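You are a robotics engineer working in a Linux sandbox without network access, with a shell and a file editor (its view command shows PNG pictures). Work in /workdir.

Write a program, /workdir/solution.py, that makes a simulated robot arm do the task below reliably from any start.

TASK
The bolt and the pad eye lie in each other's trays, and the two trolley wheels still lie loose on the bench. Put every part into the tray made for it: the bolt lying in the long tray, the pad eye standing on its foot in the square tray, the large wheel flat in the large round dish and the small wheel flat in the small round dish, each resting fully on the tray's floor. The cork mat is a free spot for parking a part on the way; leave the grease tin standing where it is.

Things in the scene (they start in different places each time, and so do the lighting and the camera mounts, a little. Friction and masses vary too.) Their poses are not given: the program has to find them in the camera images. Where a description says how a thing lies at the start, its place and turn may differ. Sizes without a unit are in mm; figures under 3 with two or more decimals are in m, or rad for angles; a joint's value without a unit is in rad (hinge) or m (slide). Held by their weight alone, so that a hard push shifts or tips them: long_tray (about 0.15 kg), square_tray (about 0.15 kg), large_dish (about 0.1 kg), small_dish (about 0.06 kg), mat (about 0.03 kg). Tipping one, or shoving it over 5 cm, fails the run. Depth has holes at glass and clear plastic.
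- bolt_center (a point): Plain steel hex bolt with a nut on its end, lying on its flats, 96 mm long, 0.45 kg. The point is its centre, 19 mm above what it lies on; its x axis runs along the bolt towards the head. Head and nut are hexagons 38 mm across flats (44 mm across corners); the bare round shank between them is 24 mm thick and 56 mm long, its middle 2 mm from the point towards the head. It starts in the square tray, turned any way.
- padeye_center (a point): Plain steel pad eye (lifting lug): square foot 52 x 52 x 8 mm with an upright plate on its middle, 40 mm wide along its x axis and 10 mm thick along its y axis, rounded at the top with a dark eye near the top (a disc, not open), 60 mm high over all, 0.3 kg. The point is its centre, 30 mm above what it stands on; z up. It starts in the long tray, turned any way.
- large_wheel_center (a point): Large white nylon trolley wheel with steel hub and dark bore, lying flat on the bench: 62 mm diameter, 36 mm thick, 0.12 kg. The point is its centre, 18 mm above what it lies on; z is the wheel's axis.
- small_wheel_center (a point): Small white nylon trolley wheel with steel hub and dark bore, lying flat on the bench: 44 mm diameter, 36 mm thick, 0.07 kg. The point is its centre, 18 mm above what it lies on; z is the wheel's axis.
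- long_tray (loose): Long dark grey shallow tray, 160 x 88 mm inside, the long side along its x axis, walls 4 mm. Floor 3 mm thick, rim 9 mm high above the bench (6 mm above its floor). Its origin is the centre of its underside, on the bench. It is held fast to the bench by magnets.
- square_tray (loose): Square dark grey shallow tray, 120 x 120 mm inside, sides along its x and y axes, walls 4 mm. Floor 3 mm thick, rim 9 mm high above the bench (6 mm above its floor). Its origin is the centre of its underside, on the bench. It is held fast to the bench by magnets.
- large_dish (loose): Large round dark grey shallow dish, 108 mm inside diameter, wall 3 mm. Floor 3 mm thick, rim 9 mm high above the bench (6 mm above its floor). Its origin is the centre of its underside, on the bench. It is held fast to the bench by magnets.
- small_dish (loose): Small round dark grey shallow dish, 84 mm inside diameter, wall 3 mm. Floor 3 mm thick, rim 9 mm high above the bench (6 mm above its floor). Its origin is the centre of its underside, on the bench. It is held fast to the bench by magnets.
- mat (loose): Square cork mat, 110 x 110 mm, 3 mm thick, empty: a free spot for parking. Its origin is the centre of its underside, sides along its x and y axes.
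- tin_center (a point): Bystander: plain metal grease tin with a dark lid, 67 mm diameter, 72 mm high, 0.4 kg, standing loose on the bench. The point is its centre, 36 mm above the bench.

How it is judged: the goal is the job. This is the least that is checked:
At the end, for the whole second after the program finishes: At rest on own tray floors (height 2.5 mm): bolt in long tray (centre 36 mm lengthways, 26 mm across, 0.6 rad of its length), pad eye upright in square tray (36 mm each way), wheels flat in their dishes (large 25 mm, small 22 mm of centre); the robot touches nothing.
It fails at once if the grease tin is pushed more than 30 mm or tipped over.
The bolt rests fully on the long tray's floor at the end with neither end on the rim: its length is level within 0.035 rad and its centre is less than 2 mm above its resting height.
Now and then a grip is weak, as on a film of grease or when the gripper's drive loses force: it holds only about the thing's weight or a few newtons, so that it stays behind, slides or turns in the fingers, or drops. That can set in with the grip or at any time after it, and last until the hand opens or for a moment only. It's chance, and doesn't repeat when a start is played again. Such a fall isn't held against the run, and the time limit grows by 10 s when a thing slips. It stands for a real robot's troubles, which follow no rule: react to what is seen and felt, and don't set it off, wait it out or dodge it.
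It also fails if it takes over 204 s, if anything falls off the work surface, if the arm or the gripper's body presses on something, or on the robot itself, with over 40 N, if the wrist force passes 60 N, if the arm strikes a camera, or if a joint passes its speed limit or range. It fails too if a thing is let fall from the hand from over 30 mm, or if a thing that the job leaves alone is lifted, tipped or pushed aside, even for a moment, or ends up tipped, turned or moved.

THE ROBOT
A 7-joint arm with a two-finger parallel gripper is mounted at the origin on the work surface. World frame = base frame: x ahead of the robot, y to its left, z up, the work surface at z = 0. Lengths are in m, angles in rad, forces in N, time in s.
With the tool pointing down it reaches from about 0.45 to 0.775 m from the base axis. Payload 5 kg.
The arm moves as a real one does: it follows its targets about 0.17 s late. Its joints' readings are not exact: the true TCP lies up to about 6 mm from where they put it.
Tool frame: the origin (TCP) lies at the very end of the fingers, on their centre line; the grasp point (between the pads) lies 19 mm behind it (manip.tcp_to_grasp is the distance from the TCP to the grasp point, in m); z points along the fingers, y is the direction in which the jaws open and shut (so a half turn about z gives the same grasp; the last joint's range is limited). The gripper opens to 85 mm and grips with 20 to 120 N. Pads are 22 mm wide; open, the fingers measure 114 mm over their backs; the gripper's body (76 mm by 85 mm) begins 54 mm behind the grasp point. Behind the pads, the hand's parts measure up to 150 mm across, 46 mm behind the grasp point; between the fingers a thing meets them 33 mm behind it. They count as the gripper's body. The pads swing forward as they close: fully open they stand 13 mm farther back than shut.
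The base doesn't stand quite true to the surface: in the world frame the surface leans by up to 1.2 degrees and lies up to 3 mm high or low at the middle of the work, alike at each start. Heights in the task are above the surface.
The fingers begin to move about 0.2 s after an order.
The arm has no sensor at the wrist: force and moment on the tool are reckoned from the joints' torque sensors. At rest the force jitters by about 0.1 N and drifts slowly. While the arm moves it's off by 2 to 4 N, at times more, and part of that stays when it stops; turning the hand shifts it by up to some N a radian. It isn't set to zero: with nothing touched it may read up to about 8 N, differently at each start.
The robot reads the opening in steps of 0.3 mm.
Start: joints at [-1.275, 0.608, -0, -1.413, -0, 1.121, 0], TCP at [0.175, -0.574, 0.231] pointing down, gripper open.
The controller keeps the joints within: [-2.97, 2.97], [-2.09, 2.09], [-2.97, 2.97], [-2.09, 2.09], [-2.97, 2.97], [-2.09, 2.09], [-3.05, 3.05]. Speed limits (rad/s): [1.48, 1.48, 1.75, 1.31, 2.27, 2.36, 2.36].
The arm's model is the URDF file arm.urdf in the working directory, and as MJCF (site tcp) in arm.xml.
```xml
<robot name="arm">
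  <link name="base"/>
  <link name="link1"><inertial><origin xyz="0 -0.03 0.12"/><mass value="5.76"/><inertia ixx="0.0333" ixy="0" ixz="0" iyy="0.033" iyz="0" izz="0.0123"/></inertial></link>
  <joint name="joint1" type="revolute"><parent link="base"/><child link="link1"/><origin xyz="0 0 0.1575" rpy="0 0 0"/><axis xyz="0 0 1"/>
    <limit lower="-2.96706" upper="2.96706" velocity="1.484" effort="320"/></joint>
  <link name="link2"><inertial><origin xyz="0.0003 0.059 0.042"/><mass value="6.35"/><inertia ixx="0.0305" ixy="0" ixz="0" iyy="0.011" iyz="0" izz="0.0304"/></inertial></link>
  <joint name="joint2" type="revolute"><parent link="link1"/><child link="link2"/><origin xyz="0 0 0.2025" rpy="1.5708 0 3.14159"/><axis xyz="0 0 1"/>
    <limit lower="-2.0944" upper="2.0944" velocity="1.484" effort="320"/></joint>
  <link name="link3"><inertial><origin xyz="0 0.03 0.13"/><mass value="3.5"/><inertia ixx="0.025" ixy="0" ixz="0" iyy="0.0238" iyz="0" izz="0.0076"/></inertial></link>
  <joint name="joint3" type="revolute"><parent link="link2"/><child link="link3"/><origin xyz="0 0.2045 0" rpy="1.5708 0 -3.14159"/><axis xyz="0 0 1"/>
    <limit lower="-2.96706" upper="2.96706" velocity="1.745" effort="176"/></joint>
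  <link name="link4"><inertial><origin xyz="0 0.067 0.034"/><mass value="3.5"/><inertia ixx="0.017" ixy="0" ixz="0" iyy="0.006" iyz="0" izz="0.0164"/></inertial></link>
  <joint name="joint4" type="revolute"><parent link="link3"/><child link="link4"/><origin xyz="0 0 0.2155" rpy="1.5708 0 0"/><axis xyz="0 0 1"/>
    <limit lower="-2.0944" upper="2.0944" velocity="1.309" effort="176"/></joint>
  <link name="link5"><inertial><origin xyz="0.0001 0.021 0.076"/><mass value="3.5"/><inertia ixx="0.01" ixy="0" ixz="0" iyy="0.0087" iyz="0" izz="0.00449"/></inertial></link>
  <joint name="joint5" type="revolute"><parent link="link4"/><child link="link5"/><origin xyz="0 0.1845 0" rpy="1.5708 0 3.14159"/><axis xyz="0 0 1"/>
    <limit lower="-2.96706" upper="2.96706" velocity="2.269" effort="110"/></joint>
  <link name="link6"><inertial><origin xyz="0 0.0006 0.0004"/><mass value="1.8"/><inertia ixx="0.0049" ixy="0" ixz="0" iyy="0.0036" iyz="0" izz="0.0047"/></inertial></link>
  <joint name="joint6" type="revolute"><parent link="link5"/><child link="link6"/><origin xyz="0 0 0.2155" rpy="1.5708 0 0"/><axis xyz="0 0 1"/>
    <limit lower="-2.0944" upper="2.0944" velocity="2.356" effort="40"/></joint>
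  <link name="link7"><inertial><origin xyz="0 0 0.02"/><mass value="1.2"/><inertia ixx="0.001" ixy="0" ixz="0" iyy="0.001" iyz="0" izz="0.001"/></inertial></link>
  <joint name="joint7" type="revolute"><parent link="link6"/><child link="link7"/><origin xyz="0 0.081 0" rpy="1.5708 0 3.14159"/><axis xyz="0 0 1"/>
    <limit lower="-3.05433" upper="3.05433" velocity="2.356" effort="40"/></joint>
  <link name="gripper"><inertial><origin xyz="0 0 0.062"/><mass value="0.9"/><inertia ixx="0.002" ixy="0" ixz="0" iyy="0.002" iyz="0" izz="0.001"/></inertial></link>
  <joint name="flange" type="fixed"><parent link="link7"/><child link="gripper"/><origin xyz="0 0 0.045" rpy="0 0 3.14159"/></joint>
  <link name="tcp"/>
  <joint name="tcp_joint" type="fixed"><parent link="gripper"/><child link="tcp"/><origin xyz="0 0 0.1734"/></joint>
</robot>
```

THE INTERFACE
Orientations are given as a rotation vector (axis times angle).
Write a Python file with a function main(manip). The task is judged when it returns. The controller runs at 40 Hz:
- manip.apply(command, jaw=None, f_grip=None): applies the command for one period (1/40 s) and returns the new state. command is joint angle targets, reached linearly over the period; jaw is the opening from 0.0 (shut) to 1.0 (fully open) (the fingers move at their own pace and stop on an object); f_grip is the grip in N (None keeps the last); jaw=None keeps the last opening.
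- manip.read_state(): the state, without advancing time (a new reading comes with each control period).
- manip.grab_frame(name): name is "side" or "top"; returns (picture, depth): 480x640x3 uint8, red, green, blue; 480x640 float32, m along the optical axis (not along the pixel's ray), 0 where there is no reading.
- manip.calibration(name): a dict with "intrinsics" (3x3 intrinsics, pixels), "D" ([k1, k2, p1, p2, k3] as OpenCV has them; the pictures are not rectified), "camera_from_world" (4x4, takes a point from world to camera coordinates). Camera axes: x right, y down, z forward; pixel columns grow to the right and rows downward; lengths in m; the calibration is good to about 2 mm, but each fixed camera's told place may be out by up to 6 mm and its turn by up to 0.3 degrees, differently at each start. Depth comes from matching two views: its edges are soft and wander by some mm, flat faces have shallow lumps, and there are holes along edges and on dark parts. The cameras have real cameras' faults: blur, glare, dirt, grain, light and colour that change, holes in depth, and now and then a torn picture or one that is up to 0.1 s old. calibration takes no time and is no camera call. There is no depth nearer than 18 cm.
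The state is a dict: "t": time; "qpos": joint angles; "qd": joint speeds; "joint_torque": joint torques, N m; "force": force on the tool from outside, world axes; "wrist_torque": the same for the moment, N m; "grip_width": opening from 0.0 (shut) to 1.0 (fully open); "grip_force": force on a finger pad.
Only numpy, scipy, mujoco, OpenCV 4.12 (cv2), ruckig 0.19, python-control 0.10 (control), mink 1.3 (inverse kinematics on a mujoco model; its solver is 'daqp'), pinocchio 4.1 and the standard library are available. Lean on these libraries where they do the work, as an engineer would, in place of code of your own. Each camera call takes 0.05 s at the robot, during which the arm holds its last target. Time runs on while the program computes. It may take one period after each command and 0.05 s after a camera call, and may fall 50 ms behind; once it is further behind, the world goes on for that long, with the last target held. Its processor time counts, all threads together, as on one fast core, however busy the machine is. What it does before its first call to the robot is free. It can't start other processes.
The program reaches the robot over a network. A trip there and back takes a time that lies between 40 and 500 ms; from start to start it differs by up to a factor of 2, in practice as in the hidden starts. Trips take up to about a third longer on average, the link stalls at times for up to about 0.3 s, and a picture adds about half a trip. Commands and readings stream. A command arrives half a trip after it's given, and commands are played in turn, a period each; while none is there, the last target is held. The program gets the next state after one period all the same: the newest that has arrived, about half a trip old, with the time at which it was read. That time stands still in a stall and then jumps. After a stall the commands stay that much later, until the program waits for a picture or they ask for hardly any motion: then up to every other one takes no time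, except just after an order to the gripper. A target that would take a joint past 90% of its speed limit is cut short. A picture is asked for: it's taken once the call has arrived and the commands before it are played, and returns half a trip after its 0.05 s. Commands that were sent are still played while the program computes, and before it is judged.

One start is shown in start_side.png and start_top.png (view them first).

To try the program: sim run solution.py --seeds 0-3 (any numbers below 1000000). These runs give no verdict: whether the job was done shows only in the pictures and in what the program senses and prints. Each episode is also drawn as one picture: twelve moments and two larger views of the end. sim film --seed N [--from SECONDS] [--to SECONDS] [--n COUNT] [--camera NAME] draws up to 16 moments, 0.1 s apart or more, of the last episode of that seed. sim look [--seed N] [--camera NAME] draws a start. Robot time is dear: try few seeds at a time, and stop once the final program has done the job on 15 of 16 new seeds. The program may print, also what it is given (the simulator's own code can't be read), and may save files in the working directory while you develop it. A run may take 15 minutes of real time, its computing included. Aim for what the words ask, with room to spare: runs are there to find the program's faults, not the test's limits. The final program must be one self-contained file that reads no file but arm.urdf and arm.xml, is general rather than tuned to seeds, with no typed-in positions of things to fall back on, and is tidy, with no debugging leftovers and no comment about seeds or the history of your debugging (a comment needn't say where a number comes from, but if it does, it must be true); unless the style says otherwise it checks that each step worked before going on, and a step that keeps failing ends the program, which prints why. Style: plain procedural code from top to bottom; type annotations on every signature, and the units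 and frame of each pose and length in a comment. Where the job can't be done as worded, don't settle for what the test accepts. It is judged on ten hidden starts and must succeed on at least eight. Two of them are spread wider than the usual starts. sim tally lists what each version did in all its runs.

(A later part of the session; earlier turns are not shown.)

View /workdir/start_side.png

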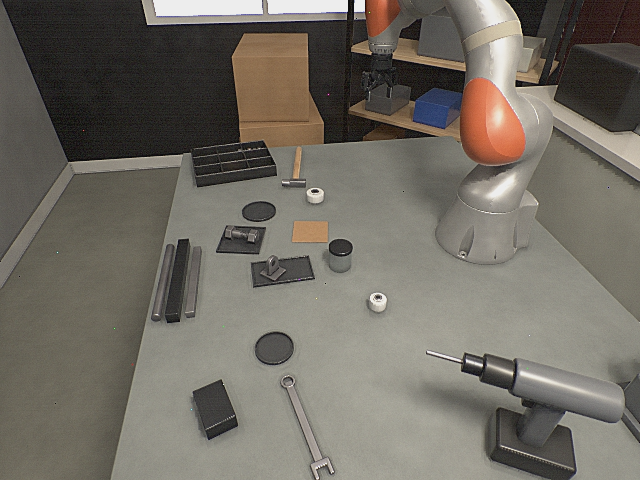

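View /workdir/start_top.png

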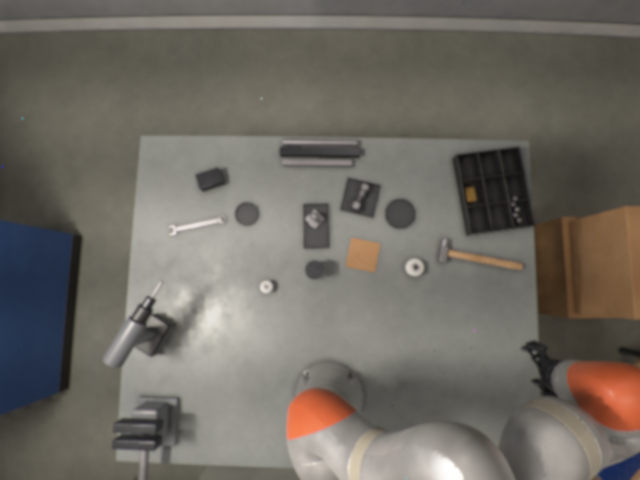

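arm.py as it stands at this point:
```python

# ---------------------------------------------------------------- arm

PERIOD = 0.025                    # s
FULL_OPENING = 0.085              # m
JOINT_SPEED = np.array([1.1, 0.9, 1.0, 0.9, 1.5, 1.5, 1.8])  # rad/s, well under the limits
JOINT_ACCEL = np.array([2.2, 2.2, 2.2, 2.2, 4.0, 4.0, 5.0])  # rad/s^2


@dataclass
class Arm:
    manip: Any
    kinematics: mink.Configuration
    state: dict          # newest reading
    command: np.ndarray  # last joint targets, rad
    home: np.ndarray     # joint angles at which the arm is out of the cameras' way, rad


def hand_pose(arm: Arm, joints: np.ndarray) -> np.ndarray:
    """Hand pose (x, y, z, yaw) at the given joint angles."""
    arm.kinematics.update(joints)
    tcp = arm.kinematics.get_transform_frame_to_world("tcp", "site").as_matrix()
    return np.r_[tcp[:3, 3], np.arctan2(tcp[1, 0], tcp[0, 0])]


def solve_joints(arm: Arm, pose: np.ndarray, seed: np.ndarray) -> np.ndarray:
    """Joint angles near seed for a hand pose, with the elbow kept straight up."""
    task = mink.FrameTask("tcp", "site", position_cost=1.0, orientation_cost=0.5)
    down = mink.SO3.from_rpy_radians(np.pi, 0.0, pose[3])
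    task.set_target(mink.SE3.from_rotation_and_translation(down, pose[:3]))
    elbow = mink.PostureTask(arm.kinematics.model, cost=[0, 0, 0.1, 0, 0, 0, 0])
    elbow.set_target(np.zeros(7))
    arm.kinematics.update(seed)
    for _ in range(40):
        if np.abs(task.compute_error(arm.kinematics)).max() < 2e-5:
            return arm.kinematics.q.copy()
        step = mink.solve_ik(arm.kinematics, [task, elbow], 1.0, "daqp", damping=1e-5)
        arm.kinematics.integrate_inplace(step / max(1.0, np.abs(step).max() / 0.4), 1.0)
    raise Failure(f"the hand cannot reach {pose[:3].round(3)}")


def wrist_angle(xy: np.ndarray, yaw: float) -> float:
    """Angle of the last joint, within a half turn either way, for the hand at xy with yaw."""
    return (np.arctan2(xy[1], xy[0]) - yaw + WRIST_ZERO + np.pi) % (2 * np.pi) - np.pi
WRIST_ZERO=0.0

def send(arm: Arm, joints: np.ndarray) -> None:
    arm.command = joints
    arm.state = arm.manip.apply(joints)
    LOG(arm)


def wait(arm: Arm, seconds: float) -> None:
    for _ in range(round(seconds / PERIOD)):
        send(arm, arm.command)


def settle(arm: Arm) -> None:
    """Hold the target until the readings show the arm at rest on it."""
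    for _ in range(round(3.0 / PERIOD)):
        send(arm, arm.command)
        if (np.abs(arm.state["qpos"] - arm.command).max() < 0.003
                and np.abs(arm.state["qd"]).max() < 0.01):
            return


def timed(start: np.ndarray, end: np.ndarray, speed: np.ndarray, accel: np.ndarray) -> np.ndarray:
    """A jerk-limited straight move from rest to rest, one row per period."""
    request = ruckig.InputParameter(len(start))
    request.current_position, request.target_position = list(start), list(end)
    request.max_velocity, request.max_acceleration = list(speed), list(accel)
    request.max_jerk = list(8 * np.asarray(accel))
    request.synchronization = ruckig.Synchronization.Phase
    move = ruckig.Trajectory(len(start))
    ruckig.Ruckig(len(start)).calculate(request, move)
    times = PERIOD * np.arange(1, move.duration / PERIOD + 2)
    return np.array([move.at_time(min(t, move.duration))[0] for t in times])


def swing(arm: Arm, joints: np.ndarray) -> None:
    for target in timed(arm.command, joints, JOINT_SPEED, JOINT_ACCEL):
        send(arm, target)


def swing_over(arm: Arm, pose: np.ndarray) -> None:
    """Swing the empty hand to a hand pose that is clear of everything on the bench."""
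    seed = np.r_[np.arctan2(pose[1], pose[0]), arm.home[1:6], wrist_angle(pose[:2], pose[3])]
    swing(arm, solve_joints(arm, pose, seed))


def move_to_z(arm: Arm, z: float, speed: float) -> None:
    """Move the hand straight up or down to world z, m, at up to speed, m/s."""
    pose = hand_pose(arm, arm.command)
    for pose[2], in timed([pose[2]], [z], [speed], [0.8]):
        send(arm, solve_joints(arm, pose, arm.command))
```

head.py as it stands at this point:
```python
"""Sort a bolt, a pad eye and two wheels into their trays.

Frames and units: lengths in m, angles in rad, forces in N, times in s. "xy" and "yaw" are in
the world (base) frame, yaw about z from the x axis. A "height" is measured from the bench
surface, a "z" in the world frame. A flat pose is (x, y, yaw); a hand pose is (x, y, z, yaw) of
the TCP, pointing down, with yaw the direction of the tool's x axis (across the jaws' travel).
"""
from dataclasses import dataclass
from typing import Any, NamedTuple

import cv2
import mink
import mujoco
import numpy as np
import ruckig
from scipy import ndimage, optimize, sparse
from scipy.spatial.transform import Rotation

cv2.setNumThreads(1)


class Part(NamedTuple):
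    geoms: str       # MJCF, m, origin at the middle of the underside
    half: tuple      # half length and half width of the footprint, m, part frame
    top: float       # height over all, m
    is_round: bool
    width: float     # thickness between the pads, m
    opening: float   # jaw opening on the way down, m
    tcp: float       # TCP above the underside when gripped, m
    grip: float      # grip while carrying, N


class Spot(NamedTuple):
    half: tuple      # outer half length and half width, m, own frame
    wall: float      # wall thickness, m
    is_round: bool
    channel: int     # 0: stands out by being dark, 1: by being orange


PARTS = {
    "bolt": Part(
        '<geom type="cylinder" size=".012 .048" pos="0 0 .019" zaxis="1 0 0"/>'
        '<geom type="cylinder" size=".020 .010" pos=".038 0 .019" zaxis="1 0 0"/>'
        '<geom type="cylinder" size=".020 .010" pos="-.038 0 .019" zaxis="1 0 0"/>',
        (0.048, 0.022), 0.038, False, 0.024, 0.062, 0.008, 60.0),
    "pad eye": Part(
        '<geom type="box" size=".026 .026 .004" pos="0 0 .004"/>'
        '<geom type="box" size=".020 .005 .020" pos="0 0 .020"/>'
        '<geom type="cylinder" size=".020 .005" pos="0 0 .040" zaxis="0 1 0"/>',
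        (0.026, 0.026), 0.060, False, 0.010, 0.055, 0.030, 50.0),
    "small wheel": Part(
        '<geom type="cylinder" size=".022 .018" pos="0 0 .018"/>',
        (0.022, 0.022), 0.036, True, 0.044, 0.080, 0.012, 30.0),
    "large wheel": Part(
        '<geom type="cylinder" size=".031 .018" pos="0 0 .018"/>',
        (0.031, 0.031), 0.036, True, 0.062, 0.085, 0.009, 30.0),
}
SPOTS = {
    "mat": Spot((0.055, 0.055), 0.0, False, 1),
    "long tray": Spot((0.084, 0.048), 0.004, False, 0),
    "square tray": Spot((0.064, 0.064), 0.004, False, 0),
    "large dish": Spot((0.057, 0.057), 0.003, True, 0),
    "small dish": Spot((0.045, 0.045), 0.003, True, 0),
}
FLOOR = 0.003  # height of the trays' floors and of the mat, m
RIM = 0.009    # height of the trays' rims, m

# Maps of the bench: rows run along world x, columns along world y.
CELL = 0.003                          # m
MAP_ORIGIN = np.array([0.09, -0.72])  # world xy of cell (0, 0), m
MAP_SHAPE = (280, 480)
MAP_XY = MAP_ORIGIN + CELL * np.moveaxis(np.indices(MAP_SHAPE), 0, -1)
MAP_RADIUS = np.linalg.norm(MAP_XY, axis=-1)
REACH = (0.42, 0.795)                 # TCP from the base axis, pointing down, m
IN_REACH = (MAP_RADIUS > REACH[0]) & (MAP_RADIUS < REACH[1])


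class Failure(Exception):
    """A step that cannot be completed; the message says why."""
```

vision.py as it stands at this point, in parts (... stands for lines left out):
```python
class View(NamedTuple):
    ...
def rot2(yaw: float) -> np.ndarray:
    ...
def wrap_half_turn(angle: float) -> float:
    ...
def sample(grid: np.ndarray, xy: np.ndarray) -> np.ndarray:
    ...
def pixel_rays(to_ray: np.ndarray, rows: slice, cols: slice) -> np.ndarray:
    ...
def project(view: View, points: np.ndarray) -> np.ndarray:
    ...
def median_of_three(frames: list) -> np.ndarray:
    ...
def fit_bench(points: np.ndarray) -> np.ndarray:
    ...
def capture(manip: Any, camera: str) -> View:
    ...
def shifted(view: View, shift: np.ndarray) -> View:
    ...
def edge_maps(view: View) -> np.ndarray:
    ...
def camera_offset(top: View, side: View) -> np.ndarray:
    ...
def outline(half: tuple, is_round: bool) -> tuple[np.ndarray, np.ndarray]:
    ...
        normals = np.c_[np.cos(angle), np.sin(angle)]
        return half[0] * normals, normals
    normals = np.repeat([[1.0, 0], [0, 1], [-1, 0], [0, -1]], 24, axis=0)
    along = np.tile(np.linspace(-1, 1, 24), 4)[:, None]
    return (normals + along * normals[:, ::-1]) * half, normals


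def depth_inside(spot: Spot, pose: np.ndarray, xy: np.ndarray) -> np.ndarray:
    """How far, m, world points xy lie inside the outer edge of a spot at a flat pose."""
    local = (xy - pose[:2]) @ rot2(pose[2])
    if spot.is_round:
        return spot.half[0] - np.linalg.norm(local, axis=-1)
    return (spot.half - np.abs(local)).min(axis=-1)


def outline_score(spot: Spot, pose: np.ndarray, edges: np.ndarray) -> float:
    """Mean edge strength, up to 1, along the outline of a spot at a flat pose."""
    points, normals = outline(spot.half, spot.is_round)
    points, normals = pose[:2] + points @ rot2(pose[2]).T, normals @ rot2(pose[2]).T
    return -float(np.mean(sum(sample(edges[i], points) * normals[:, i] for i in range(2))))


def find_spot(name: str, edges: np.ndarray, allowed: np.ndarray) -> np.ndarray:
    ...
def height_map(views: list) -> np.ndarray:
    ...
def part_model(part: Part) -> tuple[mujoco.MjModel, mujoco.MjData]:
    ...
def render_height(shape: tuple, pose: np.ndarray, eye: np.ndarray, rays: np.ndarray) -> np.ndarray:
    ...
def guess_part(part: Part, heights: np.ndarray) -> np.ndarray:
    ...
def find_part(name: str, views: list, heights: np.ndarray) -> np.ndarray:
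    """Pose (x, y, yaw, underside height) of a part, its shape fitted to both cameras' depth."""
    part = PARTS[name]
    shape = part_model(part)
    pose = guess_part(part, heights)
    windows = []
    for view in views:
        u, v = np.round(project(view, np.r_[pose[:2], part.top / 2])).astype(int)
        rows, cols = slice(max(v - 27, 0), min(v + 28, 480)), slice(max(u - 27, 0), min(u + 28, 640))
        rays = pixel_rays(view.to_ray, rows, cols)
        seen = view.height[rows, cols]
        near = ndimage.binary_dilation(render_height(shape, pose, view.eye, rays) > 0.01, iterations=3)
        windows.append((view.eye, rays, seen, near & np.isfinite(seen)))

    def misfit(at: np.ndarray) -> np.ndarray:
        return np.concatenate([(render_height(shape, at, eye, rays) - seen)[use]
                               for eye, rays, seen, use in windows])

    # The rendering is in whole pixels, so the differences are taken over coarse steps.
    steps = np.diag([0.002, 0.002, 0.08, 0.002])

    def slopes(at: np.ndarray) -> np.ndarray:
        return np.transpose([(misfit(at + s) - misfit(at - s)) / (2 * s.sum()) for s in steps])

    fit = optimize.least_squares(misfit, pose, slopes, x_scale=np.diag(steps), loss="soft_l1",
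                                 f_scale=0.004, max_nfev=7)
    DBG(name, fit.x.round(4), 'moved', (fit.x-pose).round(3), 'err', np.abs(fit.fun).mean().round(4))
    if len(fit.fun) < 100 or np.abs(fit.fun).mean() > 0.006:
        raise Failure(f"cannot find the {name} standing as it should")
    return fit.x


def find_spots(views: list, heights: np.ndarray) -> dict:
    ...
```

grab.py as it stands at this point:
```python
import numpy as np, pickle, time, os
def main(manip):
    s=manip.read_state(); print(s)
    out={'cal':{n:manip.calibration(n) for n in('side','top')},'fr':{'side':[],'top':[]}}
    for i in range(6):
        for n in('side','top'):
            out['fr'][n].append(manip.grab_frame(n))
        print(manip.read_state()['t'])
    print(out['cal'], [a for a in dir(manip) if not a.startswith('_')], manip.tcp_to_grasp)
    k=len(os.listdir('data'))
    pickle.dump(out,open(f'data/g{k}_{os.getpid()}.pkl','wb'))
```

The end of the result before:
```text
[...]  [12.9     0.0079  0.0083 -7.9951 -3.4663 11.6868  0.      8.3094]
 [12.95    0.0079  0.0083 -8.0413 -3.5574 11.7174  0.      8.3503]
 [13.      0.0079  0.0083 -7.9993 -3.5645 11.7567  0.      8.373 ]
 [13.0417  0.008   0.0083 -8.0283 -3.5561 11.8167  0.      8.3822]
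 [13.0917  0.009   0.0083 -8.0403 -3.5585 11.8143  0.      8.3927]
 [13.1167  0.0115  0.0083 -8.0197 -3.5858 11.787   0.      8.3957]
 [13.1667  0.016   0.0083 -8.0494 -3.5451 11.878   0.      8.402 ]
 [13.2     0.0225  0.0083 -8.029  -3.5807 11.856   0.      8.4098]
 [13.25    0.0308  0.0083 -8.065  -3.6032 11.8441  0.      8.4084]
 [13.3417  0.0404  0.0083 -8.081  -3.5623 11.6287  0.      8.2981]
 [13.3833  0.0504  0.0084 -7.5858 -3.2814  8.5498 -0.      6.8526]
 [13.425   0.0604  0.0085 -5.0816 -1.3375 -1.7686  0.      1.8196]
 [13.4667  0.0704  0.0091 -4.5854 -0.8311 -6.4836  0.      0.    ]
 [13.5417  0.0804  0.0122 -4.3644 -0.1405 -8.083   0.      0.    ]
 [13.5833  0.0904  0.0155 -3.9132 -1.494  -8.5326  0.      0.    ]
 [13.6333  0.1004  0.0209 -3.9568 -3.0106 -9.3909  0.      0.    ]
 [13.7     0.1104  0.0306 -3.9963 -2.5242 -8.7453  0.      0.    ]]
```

```bash
cd /workdir; cat > arm.py <<'E'

# ---------------------------------------------------------------- arm

PERIOD = 0.025        # s
FULL_OPENING = 0.085  # m
JOINT_SPEED = np.array([1.1, 0.9, 1.0, 0.9, 1.5, 1.5, 1.6])  # rad/s, well under the limits
JOINT_ACCEL = np.array([2.2, 2.2, 2.2, 2.2, 4.0, 4.0, 5.0])  # rad/s^2
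# The arm is stiff (about 25 N/mm) and answers late, so while it feels its way the target may
# lead the measured TCP by only this much, m. That bounds the force whatever the delay.
CREEP_LEAD = 0.0009
CREEP_SPEED = 0.0022  # m/s


@dataclass
class Arm:
    manip: Any
    kinematics: mink.Configuration
    state: dict          # newest reading
    command: np.ndarray  # last joint targets, rad
    home: np.ndarray     # joint angles at which the arm is out of the cameras' way, rad


def hand_pose(arm: Arm, joints: np.ndarray) -> np.ndarray:
    """Hand pose (x, y, z, yaw) at the given joint angles."""
    arm.kinematics.update(joints)
    tcp = arm.kinematics.get_transform_frame_to_world("tcp", "site").as_matrix()
    return np.r_[tcp[:3, 3], np.arctan2(tcp[1, 0], tcp[0, 0])]


def solve_joints(arm: Arm, pose: np.ndarray, seed: np.ndarray) -> np.ndarray:
    """Joint angles near seed for a hand pose, with the elbow kept straight up."""
    task = mink.FrameTask("tcp", "site", position_cost=1.0, orientation_cost=0.5)
    down = mink.SO3.from_rpy_radians(np.pi, 0.0, pose[3])
    task.set_target(mink.SE3.from_rotation_and_translation(down, pose[:3]))
    elbow = mink.PostureTask(arm.kinematics.model, cost=[0, 0, 0.1, 0, 0, 0, 0])
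    elbow.set_target(np.zeros(7))
    arm.kinematics.update(seed)
    for _ in range(40):
        if np.abs(task.compute_error(arm.kinematics)).max() < 1e-5:
            return arm.kinematics.q.copy()
        step = mink.solve_ik(arm.kinematics, [task, elbow], 1.0, "daqp", damping=1e-5)
        arm.kinematics.integrate_inplace(step / max(1.0, np.abs(step).max() / 0.4), 1.0)
    raise Failure(f"the hand cannot reach {pose[:3].round(3)}")


def bearing(xy: np.ndarray) -> np.ndarray:
    """Direction of world points xy from the base. The last joint stands at bearing - yaw."""
    return np.arctan2(xy[..., 1], xy[..., 0])


def send(arm: Arm, joints: np.ndarray) -> None:
    arm.command = joints
    arm.state = arm.manip.apply(joints)
    LOG(arm)


def wait(arm: Arm, seconds: float) -> None:
    for _ in range(round(seconds / PERIOD)):
        send(arm, arm.command)


def wait_until(arm: Arm, done: Callable[[], bool], timeout: float) -> bool:
    for _ in range(round(timeout / PERIOD)):
        send(arm, arm.command)
        if done():
            return True
    return False


def settle(arm: Arm) -> None:
    """Hold the target until the readings show the arm at rest on it."""
    if not wait_until(arm, lambda: np.abs(arm.state["qpos"] - arm.command).max() < 0.003
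                      and np.abs(arm.state["qd"]).max() < 0.006, 3.0):
        raise Failure("the arm does not come to rest on its target")


def opening(arm: Arm) -> float:
    """Gap between the pads, m."""
    return arm.state["grip_width"] * FULL_OPENING


def order_jaws(arm: Arm, gap: float, force: float) -> None:
    arm.state = arm.manip.apply(arm.command, jaw=min(gap / FULL_OPENING, 1.0), f_grip=force)


def await_jaws(arm: Arm, gap: float) -> None:
    if not wait_until(arm, lambda: abs(opening(arm) - gap) < 0.003, 3.0):
        raise Failure(f"the jaws stand at {opening(arm):.3f} m instead of {gap:.3f} m")


def timed(start: np.ndarray, end: np.ndarray, speed: np.ndarray, accel: np.ndarray) -> np.ndarray:
    """A jerk-limited straight move from rest to rest, one row per period."""
    request = ruckig.InputParameter(len(start))
    request.current_position, request.target_position = list(start), list(end)
    request.max_velocity, request.max_acceleration = list(speed), list(accel)
    request.max_jerk = list(8 * np.asarray(accel))
    request.synchronization = ruckig.Synchronization.Phase
    move = ruckig.Trajectory(len(start))
    ruckig.Ruckig(len(start)).calculate(request, move)
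    times = PERIOD * np.arange(1, move.duration / PERIOD + 2)
    return np.array([move.at_time(min(t, move.duration))[0] for t in times])


def swing(arm: Arm, joints: np.ndarray) -> None:
    for target in timed(arm.command, joints, JOINT_SPEED, JOINT_ACCEL):
        send(arm, target)


def swing_over(arm: Arm, pose: np.ndarray) -> None:
    """Swing the empty hand to a hand pose above everything on the bench, or to its half turn."""
    wrist = wrap_half_turn(bearing(pose) - pose[3])
    seed = np.r_[bearing(pose), arm.home[1:6], wrist]
    swing(arm, solve_joints(arm, np.r_[pose[:3], bearing(pose) - wrist], seed))


def follow(arm: Arm, poses: np.ndarray, speed: float, force_limit: float = np.inf) -> bool:
    """Move along closely spaced hand poses, the first being the present one, at up to speed,
    m/s. Stops and returns False if the upward force on the hand grows by force_limit."""
    joints = [arm.command]
    for pose in poses[1:]:
        joints.append(solve_joints(arm, pose, joints[-1]))
    seconds = np.maximum(np.linalg.norm(np.diff(poses[:, :3], axis=0), axis=1) / speed,
                         (np.abs(np.diff(joints, axis=0)) / JOINT_SPEED).max(axis=1))
    clock = np.r_[0, np.cumsum(seconds + 1e-6)]
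    path = interpolate.make_interp_spline(clock, joints, k=1)
    free = arm.state["force"][2]
    for at, in timed([0.0], [clock[-1]], [1.0], [3.0]):
        send(arm, path(at))
        if arm.state["force"][2] - free > force_limit:
            return False
    return True


def move_to_z(arm: Arm, z: float, speed: float, force_limit: float = np.inf) -> bool:
    """Move the hand straight up or down to world z, m; as follow() otherwise."""
    pose = hand_pose(arm, arm.command)
    poses = np.linspace(pose, [pose[0], pose[1], z, pose[3]], 2 + int(abs(z - pose[2]) / 0.008))
    return follow(arm, poses, speed, force_limit)


def creep_down(arm: Arm, lowest: float) -> float | None:
    """Feel downward as far as world z lowest, m. Returns the z at which the hand met
    something, and holds there, or None if it met nothing."""
    settle(arm)
    wait(arm, 0.15)
    pose = hand_pose(arm, arm.command)
    sag = pose[2] - hand_pose(arm, arm.state["qpos"])[2]
    free = arm.state["force"][2]
    for _ in range(round(20.0 / PERIOD)):
        z = hand_pose(arm, arm.state["qpos"])[2] + sag
        if arm.state["force"][2] - free > 4.0:
            pose[2] = z
            send(arm, solve_joints(arm, pose, arm.command))
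            return z
        if z < lowest:
            return None
        pose[2] = min(pose[2], max(pose[2] - CREEP_SPEED * PERIOD, z - CREEP_LEAD))
        send(arm, solve_joints(arm, pose, arm.command))
    raise Failure("the hand is stuck on its way down")
E
cat > task.py <<'E'

# ---------------------------------------------------------------- planning

HOVER = 0.14  # height of the TCP at which the empty hand clears everything, m


def footprint(name: str, pose: np.ndarray) -> np.ndarray:
    """World xy, m, of points around a part's footprint."""
    part = PARTS[name]
    return pose[:2] + outline(part.half, part.is_round)[0] @ rot2(pose[2]).T


def is_seated(name: str, pose: np.ndarray, spots: dict) -> bool:
    """Whether a part stands on the floor of its own tray, well clear of the rim all round."""
    home = PARTS[name].home
    room = depth_inside(SPOTS[home], spots[home], footprint(name, pose)).min() - SPOTS[home].wall
    return room > 0.006 and abs(pose[3] - FLOOR) < 0.007


def occupants(place: str, spots: dict, parts: dict, but: str) -> list:
    return [name for name, pose in parts.items() if name != but and depth_inside(
        SPOTS[place], spots[place], footprint(name, pose)).max() > SPOTS[place].wall + 0.004]


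def next_move(spots: dict, parts: dict) -> tuple[str, str] | None:
    """The part to move next and where to, or None when every part is seated."""
    waiting = [name for name in PARTS if not is_seated(name, parts[name], spots)]
    if not waiting:
        return None
    name = waiting[0]
    in_the_way = occupants(PARTS[name].home, spots, parts, name)
    if not in_the_way:
        return name, PARTS[name].home
    for place in (PARTS[in_the_way[0]].home, "mat"):
        if not occupants(place, spots, parts, in_the_way[0]):
            return in_the_way[0], place
    raise Failure(f"there is no free spot for the {in_the_way[0]}")


def obstacles(heights: np.ndarray, name: str, pose: np.ndarray) -> np.ndarray:
    """The height map, m, without one part, and without the depth noise below rim height."""
    part = PARTS[name]
    others = depth_inside(part, pose, MAP_XY) < -0.012
    return np.where(others & (heights > RIM + 0.004), heights, 0.0).astype(np.float32)


def hand_clearance(around: np.ndarray, pose: np.ndarray, gap: float) -> float:
    """Sideways room, m, between the obstacles and a hand at (x, y, height, yaw) with its jaws
    gap m open."""
    boxes = [  # half sizes along the tool's x and y, and how far above the TCP each begins, m
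        (0.014, gap / 2 + 0.015, 0.0), (0.020, gap / 2 + 0.024, 0.035),
        (0.020, gap / 4 + 0.054, 0.055), (0.043, 0.043, 0.070), (0.07, 0.07, 0.16)]
    cells = (around > 0) & (np.abs(MAP_XY - pose[:2]).max(axis=-1) < 0.13)
    local = np.abs((MAP_XY[cells] - pose[:2]) @ rot2(pose[3]))
    return min((local[around[cells] > pose[2] + rise - 0.003] - [x, y]).max(axis=1).min(initial=1.0)
               for x, y, rise in boxes)


def roomiest(around: np.ndarray, point: np.ndarray, yaws: np.ndarray, width: float,
             gaps: list, wrist: float) -> tuple[float, float]:
    """Of the given yaws and jaw gaps, m, for the hand at point (x, y, height) around a part
    width m thick, the pair with most room inside and outside the fingers. Among equals, the one
    that leaves the last joint nearest to wrist."""
    options = []
    for yaw in yaws:
        turn = abs(wrap_half_turn(bearing(point) - yaw - wrist))
        for gap in gaps:
            outside = hand_clearance(around, np.r_[point, yaw], gap)
            room = min(outside, (gap - width) / 2) + 0.2 * min(outside, 0.03) - 0.001 * turn
            options.append((room, outside, yaw, gap))
    _, outside, yaw, gap = max(options)
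    DBG('  room', round(outside, 3), 'yaw', round(yaw, 2), 'gap', gap)
    if outside < 0:
        raise Failure(f"there is no room for the hand at {point[:2].round(3)}")
    return yaw, gap


def spread(heights: np.ndarray, radius: float) -> np.ndarray:
    size = 2 * round(radius / CELL) + 1
    return cv2.dilate(heights, cv2.getStructuringElement(cv2.MORPH_ELLIPSE, (size, size)))


def carry_route(part: Part, around: np.ndarray, start: np.ndarray, end: np.ndarray) -> np.ndarray:
    """Points (x, y, height of the TCP), m, of a curve between two world xy. It stays low and
    goes round tall things where it can, so that a part that drops lands softly on free bench,
    and is high enough that a part slid to the fingertips still clears what it passes."""
    radius = max(np.hypot(*part.half), part.width / 2 + 0.02) + 0.014
    needed = np.maximum(np.maximum(spread(around, radius), RIM) + part.hang + 0.006,
                        spread(around, 0.095) - 0.02)
    u = np.linspace(0, 1, 70)[:, None]
    across = (end - start) @ rot2(np.pi / 2)
    bends = [0.0, 0.2, -0.2, 0.4, -0.4, 0.7, -0.7]
    best, route = np.inf, None
    for first, second in itertools.product(bends, bends):
        xy = start + u * (end - start) + 3 * u * (1 - u) * ((1 - u) * first + u * second) * across
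        reach = np.linalg.norm(xy, axis=1)
        if reach.min() < min(REACH[0] + 0.01, reach[0], reach[-1]) - 0.002 or reach.max() > REACH[1]:
            continue
        steps = np.linalg.norm(np.gradient(xy, axis=0), axis=1)
        height = sample(needed, xy)
        cost = steps @ (1 + 80 * (height - needed.min()))
        if cost < best:
            way = np.cumsum(steps)
            ramps = (height - 0.7 * np.maximum(np.abs(way[:, None] - way) - 0.015, 0)).max(axis=1)
            best, route = cost, np.c_[xy, np.maximum(ndimage.gaussian_filter1d(ramps, 1.5), height)]
    if route is None:
        raise Failure("there is no route within reach")
    return route


# ---------------------------------------------------------------- the job

GENTLE_GRIP = 20.0  # N; a part gripped so gives way in the fingers before the arm is overloaded
FIRM_GRIP = 50.0    # N
MAX_TRIES = 5       # per part and destination


def bench_z(bench: np.ndarray, xy: np.ndarray) -> np.ndarray:
    """World z, m, of the bench plane at world points xy."""
    return xy[..., :2] @ bench[:2] + bench[2]


def touch_off(arm: Arm, bench: np.ndarray, xy: np.ndarray, heights: np.ndarray) -> np.ndarray:
    """Touch the mat at world xy with the shut fingers. Returns the bench plane moved to the z
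    at which the arm finds it."""
    yaws = np.arange(0, np.pi, np.pi / 4)
    around = np.where(heights > RIM + 0.004, heights, 0.0)
    yaw, _ = roomiest(around, np.r_[xy, FLOOR], yaws, 0.0, [0.0], 0.0)
    expected = bench_z(bench, xy) + FLOOR
    order_jaws(arm, 0.0, GENTLE_GRIP)
    swing_over(arm, np.r_[xy, expected + HOVER, yaw])
    await_jaws(arm, 0.0)
    move_to_z(arm, expected + 0.016, 0.2)
    found = creep_down(arm, expected - 0.014)
    move_to_z(arm, expected + HOVER, 0.25)
    if found is None:
        raise Failure("the fingers did not meet the mat where the cameras see it")
    DBG('touch', round(found - expected, 4), arm.state['t'])
    return bench + [0, 0, found - expected]


def holds(arm: Arm, part: Part) -> bool:
    return abs(opening(arm) - part.width) < 0.004


def grasp(arm: Arm, name: str, pose: np.ndarray, under: float, around: np.ndarray,
          bench: np.ndarray) -> float:
    """Grip a part at a flat pose whose underside is at height under, m. Returns how far the
    TCP is above the underside, m."""
    part = PARTS[name]
    height = max(under + part.tcp, RIM + 0.003)
    yaws = np.arange(0, np.pi, np.pi / 12) if part.is_round else [pose[2]]
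    gaps = [min(part.width + extra, FULL_OPENING) for extra in (0.04, 0.03, 0.02)]
    yaw, gap = roomiest(around, np.r_[pose[:2], height], yaws, part.width, gaps, 0.0)
    surface = bench_z(bench, pose)
    order_jaws(arm, gap, GENTLE_GRIP)
    swing_over(arm, np.r_[pose[:2], surface + HOVER, yaw])
    await_jaws(arm, gap)
    if gap - part.width < 0.028:
        # Little room between the jaws: feel the fingertips past the top of the part. They stand
        # back from the TCP by up to 13 mm, the more the wider they are open.
        tips_at_top = surface + under + part.top - 0.013 * (gap / FULL_OPENING) ** 2.7
        move_to_z(arm, tips_at_top + 0.004, 0.2)
        if creep_down(arm, tips_at_top - 0.004) is not None:
            raise Failure(f"a finger came down on the {name}")
    move_to_z(arm, surface + height, 0.15)
    settle(arm)
    DBG('  at grasp', arm.state['t'], arm.state['force'].round(1), opening(arm))
    order_jaws(arm, 0.0, GENTLE_GRIP)
    wait_until(arm, lambda: holds(arm, part) and arm.state["grip_force"] > GENTLE_GRIP / 2, 2.0)
    wait(arm, 0.2)
    DBG('  gripped', arm.state['t'], arm.state['force'].round(1), round(opening(arm), 4), arm.state['grip_force'])
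    if not holds(arm, part):
        raise Failure(f"the jaws shut to {opening(arm):.3f} m, which is not the {name}")
    return height - under


def carry(arm: Arm, name: str, around: np.ndarray, end: np.ndarray, bench: np.ndarray) -> None:
    """Lift the gripped part and bring it over the flat pose end, or over its half turn."""
    part = PARTS[name]
    route = carry_route(part, around, hand_pose(arm, arm.command)[:2], end[:2])
    DBG('  route h', route[::10, 2].round(3))
    route[:, 2] += bench_z(bench, route)
    move_to_z(arm, route[0, 2], 0.08)
    order_jaws(arm, 0.0, FIRM_GRIP)
    settle(arm)
    DBG('  lifted', arm.state['t'], arm.state['force'].round(1), round(opening(arm), 4), arm.state['grip_force'])
    if not holds(arm, part):
        raise Failure(f"the {name} stayed behind")
    wrist = arm.command[6] + wrap_half_turn(bearing(end) - end[2] - arm.command[6])
    if abs(wrist) > 2.9:
        wrist -= np.copysign(np.pi, wrist)
    yaws = bearing(route) - np.linspace(arm.command[6], wrist, len(route))
    follow(arm, np.c_[route, yaws], 0.2)
    settle(arm)
    DBG('  carried', arm.state['t'], arm.state['force'].round(1), round(opening(arm), 4), arm.state['grip_force'])
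    if not holds(arm, part):
        raise Failure(f"the {name} dropped on the way")


def set_down(arm: Arm, name: str, z: float) -> None:
    """Lower the part until it stands; that is expected with the TCP at world z, m. If it has
    slid or turned in the fingers, it touches sooner and is eased back."""
    order_jaws(arm, 0.0, GENTLE_GRIP)
    wait_until(arm, lambda: arm.state["grip_force"] < 1.3 * GENTLE_GRIP, 1.0)
    if not move_to_z(arm, z + 0.004, 0.03, force_limit=12.0):
        DBG('  EARLY')
        move_to_z(arm, hand_pose(arm, arm.state["qpos"])[2], 0.03)
        return
    found = creep_down(arm, z - 0.005)
    DBG('  down', arm.state['t'], found and round(found - z, 4), round(opening(arm), 4), arm.state['grip_force'])
    PUSH(arm, name)
    if not holds(arm, PARTS[name]):
        raise Failure(f"the {name} dropped while it was lowered")


def move_part(arm: Arm, name: str, place: str, pose: np.ndarray, spots: dict,
              heights: np.ndarray, bench: np.ndarray) -> None:
    """Take a part from pose (x, y, yaw, underside height) to the middle of a spot, and leave
    the hand open above the bench however that went."""
    part, target = PARTS[name], spots[place]
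    around = obstacles(heights, name, pose)
    on_spot = any(depth_inside(SPOTS[s], spots[s], pose[:2]) > 0 for s in spots)
    under = pose[3] if pose[3] > RIM else FLOOR * on_spot
    if part.is_round:
        turns = np.arange(0, np.pi, np.pi / 12)
    else:
        turns = np.array([0, np.pi / 2] if part.half[0] == part.half[1] else [0])
    gap = min(part.width + 0.022, FULL_OPENING)
    try:
        above = grasp(arm, name, pose, under, around, bench)
        yaw, _ = roomiest(around, np.r_[target[:2], FLOOR + above], target[2] + turns, part.width,
                          [gap], arm.command[6])
        carry(arm, name, around, np.r_[target[:2], yaw], bench)
        LAST[:] = [name, target[:2], yaw]
        set_down(arm, name, bench_z(bench, target) + FLOOR + above)
    finally:
        gap = max(gap, opening(arm))
        order_jaws(arm, gap, GENTLE_GRIP)
        await_jaws(arm, gap)
        hand = hand_pose(arm, arm.command)
        move_to_z(arm, max(hand[2], bench_z(bench, hand) + HOVER), 0.25)


def look(arm: Arm, offset: np.ndarray | None) -> tuple[list, np.ndarray]:
    """Both cameras' views with the arm out of the way, each moved by half the offset between
    them (world xy, m; measured if None), and that offset."""
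    swing(arm, arm.home)
    top, side = capture(arm.manip, "top"), capture(arm.manip, "side")
    if offset is None:
        offset = camera_offset(top, side)
    return [shifted(top, offset / 2), shifted(side, -offset / 2)], offset


def survey(arm: Arm, offset: np.ndarray | None, spots: dict | None) -> tuple:
    """Look and find the parts, and the spots too if they are not known yet. Returns the views,
    the cameras' offset, the height map, the spots' poses and the parts' poses."""
    for tries_left in (2, 1, 0):
        try:
            views, measured = look(arm, offset)
            heights = height_map(views)
            SAVE(views)
            parts = {name: find_part(name, views, heights) for name in PARTS}
            return views, measured, heights, spots or find_spots(views, heights), parts
        except Failure as why:
            if not tries_left:
                raise
            print(f"Looking again: {why}.")


def sort_parts(arm: Arm) -> None:
    views, offset, heights, spots, parts = survey(arm, None, None)
    bench = touch_off(arm, np.mean([view.plane for view in views], axis=0), spots["mat"][:2], heights)
    tries = Counter()
    while move := next_move(spots, parts):
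        name, place = move
        tries[move] += 1
        if tries[move] > MAX_TRIES:
            raise Failure(f"the {name} is still not on the {place} after {MAX_TRIES} tries")
        print(f"{arm.state['t']:5.1f} s: moving the {name} to the {place}.")
        try:
            move_part(arm, name, place, parts[name], spots, heights, bench)
        except Failure as why:
            print(f"That did not work: {why}.")
        _, _, heights, _, parts = survey(arm, offset, spots)
        RESID(parts)


def main(manip: Any) -> None:
    kinematics = mink.Configuration(mujoco.MjModel.from_xml_path("arm.xml"))
    state = manip.read_state()
    start = np.array(state["qpos"])
    try:
        sort_parts(Arm(manip, kinematics, state, start, start))
    except Failure as why:
        print(f"Stopped: {why}.")
    else:
        print("Done: the cameras show every part seated in its own tray.")
E
python - <<'E'
s=open('head.py').read()
s=s.replace("from dataclasses import dataclass\nfrom typing import Any, NamedTuple","import itertools\nfrom collections import Counter\nfrom dataclasses import dataclass\nfrom typing import Any, Callable, NamedTuple")
s=s.replace("ndimage, optimize, sparse","interpolate, ndimage, optimize")
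s=s.replace("    opening: float   # jaw opening on the way down, m\n","")
s=s.replace("    grip: float      # grip while carrying, N\n","    hang: float      # how far it can hang below the TCP after sliding or turning in the jaws, m\n    home: str        # the spot made for it\n")
s=s.replace("0.024, 0.062, 0.008, 60.0","0.024, 0.009, 0.042, \"long tray\"").replace("0.010, 0.055, 0.030, 50.0","0.010, 0.030, 0.060, \"square tray\"").replace("0.044, 0.080, 0.012, 30.0","0.044, 0.012, 0.036, \"small dish\"").replace("0.062, 0.085, 0.009, 30.0","0.062, 0.009, 0.036, \"large dish\"")
open('head.py','w').write(s)
s=open('vision.py').read()
s=s.replace("SIG=1.3\n","\n").replace("SIG)","1.3)").replace("def depth_inside(spot: Spot,","def depth_inside(spot: Spot | Part,").replace("of a spot at a flat pose.\"\"\"\n    local","of a spot or part at a flat pose.\"\"\"\n    local")
s=s.replace("    DBG(name, fit.x.round(4), 'moved', (fit.x-pose).round(3), 'err', np.abs(fit.fun).mean().round(4))\n","    DBG('err', name, np.abs(fit.fun).mean().round(4), fit.x.round(4))\n")
open('vision.py','w').write(s)
E
cat > dbg.py <<'E'

import pickle,os
np.set_printoptions(suppress=True,precision=4,linewidth=170)
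L=[];LAST=[];TAG=f'{os.getpid()}';NV=[0];ERR=[]
def DBG(*a):
    if a[0]=='err': ERR.append(a[2])
    if a[0]=='err' and a[2]<.0042 or a[0] in SPOTS and a[2]>.6: return
    print(*a)
def LOG(arm):
    s=arm.state;L.append(np.r_[s['t'],arm.command,s['qpos'],s['force'],s['grip_width'],s['grip_force']])
def SAVE(views):
    if not NV[0]: print('tag',TAG)
    pickle.dump([tuple(v) for v in views],open(f'runs/{TAG}_v{NV[0]}.pkl','wb'));NV[0]+=1
    pickle.dump(np.array(L),open(f'runs/{TAG}_log.pkl','wb'))
def RESID(parts):
    if LAST:
        n,xy,yaw=LAST;d=parts[n][:2]-xy
        print('  RESID',n,'world',(d*1e3).round(1),'tool',(d@rot2(yaw)*1e3).round(1),'yaw',round(yaw,2),'dyaw',round(wrap_half_turn(parts[n][2]-yaw),2),'h',round(parts[n][3]*1e3,1));LAST.clear()
def PUSH(arm,name): pass
E
cat > push.py <<'E'
def PUSH(arm,name):
    p=hand_pose(arm,arm.command);f0=arm.state['force'][2]-4;z0=p[2];out=[]
    for i in range(130):
        z=hand_pose(arm,arm.state['qpos'])[2];f=arm.state['force'][2]-f0
        if f>46: break
        p[2]=min(p[2],max(p[2]-.001*PERIOD,z0-.003));send(arm,solve_joints(arm,p,arm.command))
        if i%12==0: out.append((round(float(z0-z)*1e3,1),round(float(f),1)))
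    print('  PUSH',out,f)
    move_to_z(arm,hand_pose(arm,arm.state['qpos'])[2]+.0003,.02)
E
mkdir -p runs; cat head.py vision.py arm.py task.py dbg.py push.py > dev.py; sim run dev.py --seeds 0
```

```text
seed 0: ran (142.24 s, 3.74 s of it while the program computed)
  peaks (forces smoothed over 0.04 s; joint_speed as a share of its limit): {'wrist_N': 55.27, 'joint_speed': 0.74}
  printed:
    tag 8567
      room 0.073 yaw 0.79 gap 0.0
    touch 0.0016 15.65
     15.7 s: moving the pad eye to the mat.
      room 0.075 yaw 2.73 gap 0.05
      at grasp 18.7417 [-2.   1.6 -4.8] 0.05013407494145199
      gripped 19.6583 [-1.7  1.7 -2.9] 0.0096 23.906760066747665
      room 1.0 yaw 2.96 gap 0.032
      route h [0.075 0.075 0.075 0.075 0.075 0.075 0.075]
      lifted 21.0583 [ -1.5   2.8 -11. ] 0.0089 56.30079634487629
      carried 24.575 [-1.1  0.1 -9.6] 0.0089 56.2529868632555
      down 30.9417 -0.0007 0.0089 56.97983376681805
      PUSH [(0.1, 4.0), (0.3, 13.7), (0.2, 4.9), (0.3, 12.4), (0.3, 19.2), (0.4, 30.2), (0.5, 39.3)] 46.68345301774817
      RESID pad eye world [ 3.7 -1.6] tool [-3.9  0.9] yaw 2.96 dyaw 0.13 h 1.5
     37.3 s: moving the bolt to the long tray.
      room 1.0 yaw 2.82 gap 0.064
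      at grasp 43.4583 [-2.5  3.5 -5.2] 0.06386943793911005
      gripped 44.3917 [-2.9  3.9 -2.6] 0.023 22.54227250814438
      room 0.087 yaw 2.9 gap 0.046
      route h [0.057 0.057 0.057 0.057 0.057 0.057 0.057]
      lifted 45.8167 [ -3.3   2.3 -11.9] 0.022 52.95569121837616
      carried 47.7333 [ -2.8   0.8 -10.7] 0.022 52.95828402042389
      down 53.7083 -0.0006 0.022 53.72083604335785
      PUSH [(0.1, 4.0), (0.2, 8.8), (0.2, 5.0), (0.2, 13.4), (0.3, 20.3), (0.4, 27.7), (0.4, 34.1), (0.5, 41.8)] 46.12681890701238
      RESID bolt world [0.7 3.3] tool [ 0.1 -3.4] yaw 2.9 dyaw 0.01 h 3.3
     59.8 s: moving the pad eye to the square tray.
      room 1.0 yaw 3.02 gap 0.05
      at grasp 66.7333 [-2.1  1.3 -5.3] 0.05013407494145199
      gripped 67.675 [-2.3  1.6 -2.8] 0.0096 24.067572643398307
      room 1.0 yaw 1.68 gap 0.032
      route h [0.075 0.075 0.075 0.075 0.075 0.075 0.075]
      lifted 69.1167 [ -4.1   2.3 -11.4] 0.0089 56.4898806810379
      carried 73.5833 [  2.4   3.6 -10.2] 0.0089 56.49076737463474
      down 78.0083 0.0025 0.0089 57.340721637010574
      PUSH [(0.2, 4.0), (0.3, 3.4), (0.2, 1.7), (0.3, 6.8), (0.3, 11.5), (0.5, 11.8), (0.9, 12.1), (1.2, 12.1), (1.5, 12.4), (1.8, 12.4), (2.1, 12.6)] 12.638440473496203
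      RESID pad eye world [-2.7  7.8] tool [8.  1.8] yaw 1.68 dyaw -0.16 h 0.8
     84.7 s: moving the small wheel to the small dish.
      room 0.071 yaw 2.62 gap 0.08399999999999999
      at grasp 91.0167 [-4.1  4.  -6.5] 0.08412909836065573
      gripped 91.9917 [-4.5  4.1 -2.3] 0.0433 19.904569387435913
      room 0.07 yaw 0.04 gap 0.066
      route h [0.051 0.051 0.063 0.083 0.084 0.082 0.058]
      lifted 93.6167 [ -3.    3.7 -10. ] 0.0433 16.14382714033127
      carried 96.6 [-5.4 -0.1 -8.5] 0.0433 16.14073544740677
      down 103.5167 None 0.0433 16.24849498271942
      PUSH [(-0.8, 4.0), (-0.2, 4.2), (0.2, 4.3), (0.4, 4.0), (0.7, 4.0), (1.1, 4.0), (1.4, 4.2), (1.6, 4.3), (1.9, 4.3), (2.2, 4.2), (2.5, 4.5)] 4.5266807445048745
      RESID small wheel world [1.4 4. ] tool [1.5 3.9] yaw 0.04 dyaw 1.49 h 0.5
    110.6 s: moving the large wheel to the large dish.
      room 1.0 yaw 0.26 gap 0.085
      at grasp 122.3417 [-3.5 -1.  -6.5] 0.08515925058548009
      gripped 123.1417 [-5.  -1.6  0.8] 0.0611 20.10542929172516
      room 1.0 yaw 0.26 gap 0.08399999999999999
      route h [0.051 0.051 0.051 0.051 0.051 0.051 0.051]
      lifted 124.5667 [-5.   0.2 -8.9] 0.0601 57.39917993545532
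      carried 126.3917 [-6.  -2.1 -7.2] 0.0601 57.40201950073242
      down 131.075 0.0014 0.0601 58.210492730140686
      PUSH [(0.0, 4.0), (0.1, 13.7), (0.0, 4.0), (0.1, 10.2), (0.2, 16.0), (0.2, 21.7), (0.3, 28.9), (0.4, 35.0), (0.4, 41.3)] 46.36470623622667
      RESID large wheel world [-1.8  1.9] tool [-1.2  2.3] yaw 0.26 dyaw 0.71 h -0.3
    Done: the cameras show every part seated in its own tray.
seed 0 drawn, picture: /workdir/pics/film_13_0.png
1 run
```

View /workdir/pics/film_13_0.png

```bash
cd /workdir; sed -i 's/^FIRM_GRIP = 50.0/FIRM_GRIP = 20.0/' task.py; cat head.py vision.py arm.py task.py dbg.py push.py > dev.py; sim run dev.py --seeds 1-2 | grep -v -E "room|route h|at grasp"
```

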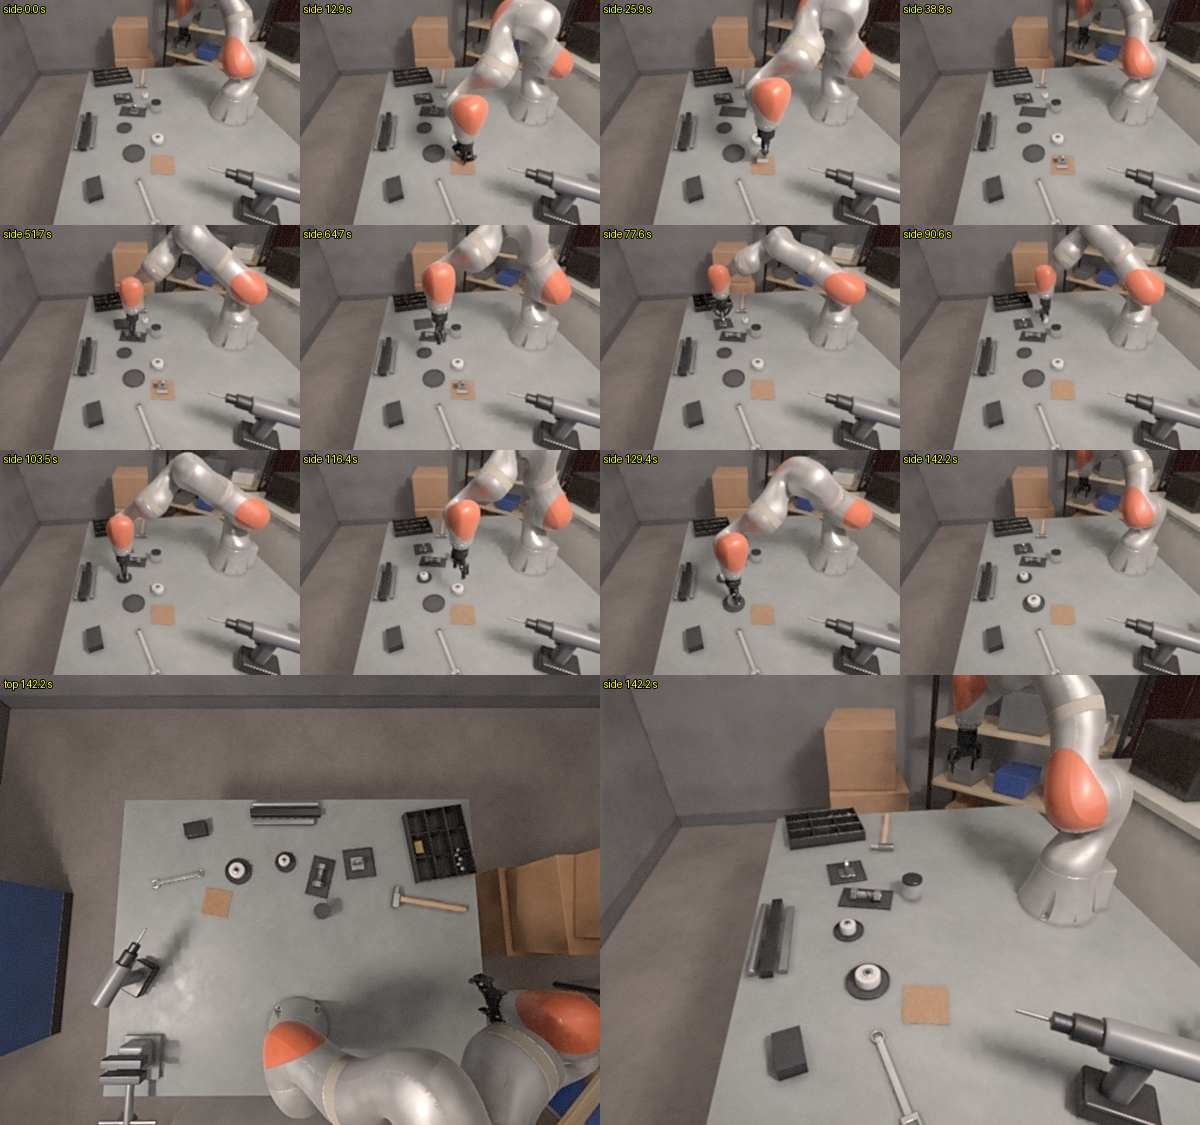

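```text
seed 1: stopped at 32.27 s: the force at the wrist passed 60 N (32.27 s, 1.23 s of it while the program computed)
  peaks (forces smoothed over 0.04 s; joint_speed as a share of its limit): {'wrist_N': 60.2, 'joint_speed': 0.73}
  printed:
    tag 10910
    touch 0.0028 17.3417
     17.3 s: moving the pad eye to the mat.
      gripped 21.2417 [ 0.1 -5.6  1.2] 0.0096 23.004843225935474
      lifted 22.7667 [ 0.2 -3.7 -5.2] 0.0096 22.113616966526024
      carried 24.9917 [ 1.3 -4.3 -4.8] 0.0096 22.089875216188375
      down 30.65 -0.0007 0.0096 23.394988749932963
      PUSH [(0.1, 4.0), (0.2, 32.1), (0.1, 7.5), (0.1, 18.5), (0.2, 36.4)] 46.818763812596174
seed 2: ran (129.37 s, 3.69 s of it while the program computed)
  peaks (forces smoothed over 0.04 s; joint_speed as a share of its limit): {'wrist_N': 59.91, 'joint_speed': 0.74}
  printed:
    tag 10911
    touch 0.0087 12.025
     12.0 s: moving the pad eye to the mat.
      gripped 15.95 [-1.4  1.2 -3.7] 0.0096 20.832993239164352
      lifted 17.4667 [ -1.6  -0.  -11.6] 0.0096 20.190105317160487
      carried 19.5917 [ 0.3  0.8 -9.4] 0.0096 20.19908806309104
      down 24.325 -0.0002 0.0096 21.43270868808031
      PUSH [(0.1, 4.0), (0.2, 29.0), (0.1, 8.5), (0.2, 19.1), (0.2, 33.1)] 46.118893835485395
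      RESID pad eye world [ 1.3 -1.6] tool [ 0.8 -1.9] yaw 0.31 dyaw 0.09 h 1.9
     29.6 s: moving the bolt to the long tray.
      gripped 37.25 [-2.   1.3 -2.7] 0.023 22.582686245441437
      lifted 38.95 [ -1.5   1.4 -10.6] 0.023 21.976523995399475
      carried 41.2 [  0.1   1.6 -11. ] 0.023 21.97241574525833
      down 45.6333 0.0007 0.023 22.466502785682678
      PUSH [(0.2, 4.0), (0.2, 6.1), (0.2, 4.0), (0.3, 9.9), (0.4, 16.3), (0.4, 21.4), (0.5, 27.2), (0.6, 32.5), (0.7, 38.8), (0.7, 44.6)] 46.30919190251644
      RESID bolt world [ 2.8 -1.3] tool [-3.   0.7] yaw 2.93 dyaw 0.04 h 4.2
     52.2 s: moving the pad eye to the square tray.
      gripped 59.4667 [-1.6  0.5 -2.1] 0.0096 21.791177289560437
      lifted 60.95 [-1.3  0.1 -9.9] 0.0096 20.96242541447282
      carried 63.3167 [-2.2  1.2 -8.6] 0.0096 20.96096553839743
      down 67.8583 0.0001 0.0096 21.76492927595973
      PUSH [(0.1, 4.0), (0.2, 7.8), (0.1, 2.9), (0.2, 8.9), (0.3, 14.2), (0.3, 20.1), (0.4, 25.8), (0.5, 31.4), (0.5, 37.4), (0.6, 42.7)] 46.29396354230923
      RESID pad eye world [ 2.  -6.7] tool [-6.  -3.4] yaw 1.34 dyaw 0.01 h 3.6
     74.8 s: moving the small wheel to the small dish.
      gripped 82.8083 [-0.5 -0.6 -0.5] 0.0433 19.68160182237625
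      lifted 84.2167 [-1.5  0.1 -8.2] 0.0429 20.45712947845459
      carried 88.575 [ 0.9  0.9 -6.3] 0.0429 20.46031951904297
      down 92.775 0.0011 0.0429 20.853063762187958
      PUSH [(-0.0, 4.0), (0.2, 15.5), (0.0, 5.4), (0.1, 13.0), (0.2, 19.9), (0.3, 22.0), (0.5, 31.0), (0.6, 37.0), (0.8, 43.7)] 47.89349248069063
      RESID small wheel world [ 4.3 -0.1] tool [ 4.3 -0.3] yaw 0.04 dyaw 1.28 h 1.0
     98.7 s: moving the large wheel to the large dish.
      gripped 111.075 [-3.8  0.8  4. ] 0.0611 19.48431372642517
      lifted 112.525 [-1.2  0.9 -8.6] 0.0608 22.049831449985504
      carried 114.275 [-1.7  0.9 -6.9] 0.0608 22.036049365997314
      down 118.7417 0.0003 0.0608 22.565746307373047
      PUSH [(0.0, 4.0), (0.1, 13.5), (0.0, 5.5), (0.1, 13.0), (0.2, 22.7), (0.3, 30.1), (0.4, 40.4), (0.6, 43.2)] 47.17473146625511
      RESID large wheel world [ 1.3 -1. ] tool [ 0.9 -1.4] yaw 0.32 dyaw 1.24 h 1.2
    Done: the cameras show every part seated in its own tray.
seed 1 drawn, picture: /workdir/pics/film_15_1.png
seed 2 drawn, picture: /workdir/pics/film_15_2.png
2 run
```

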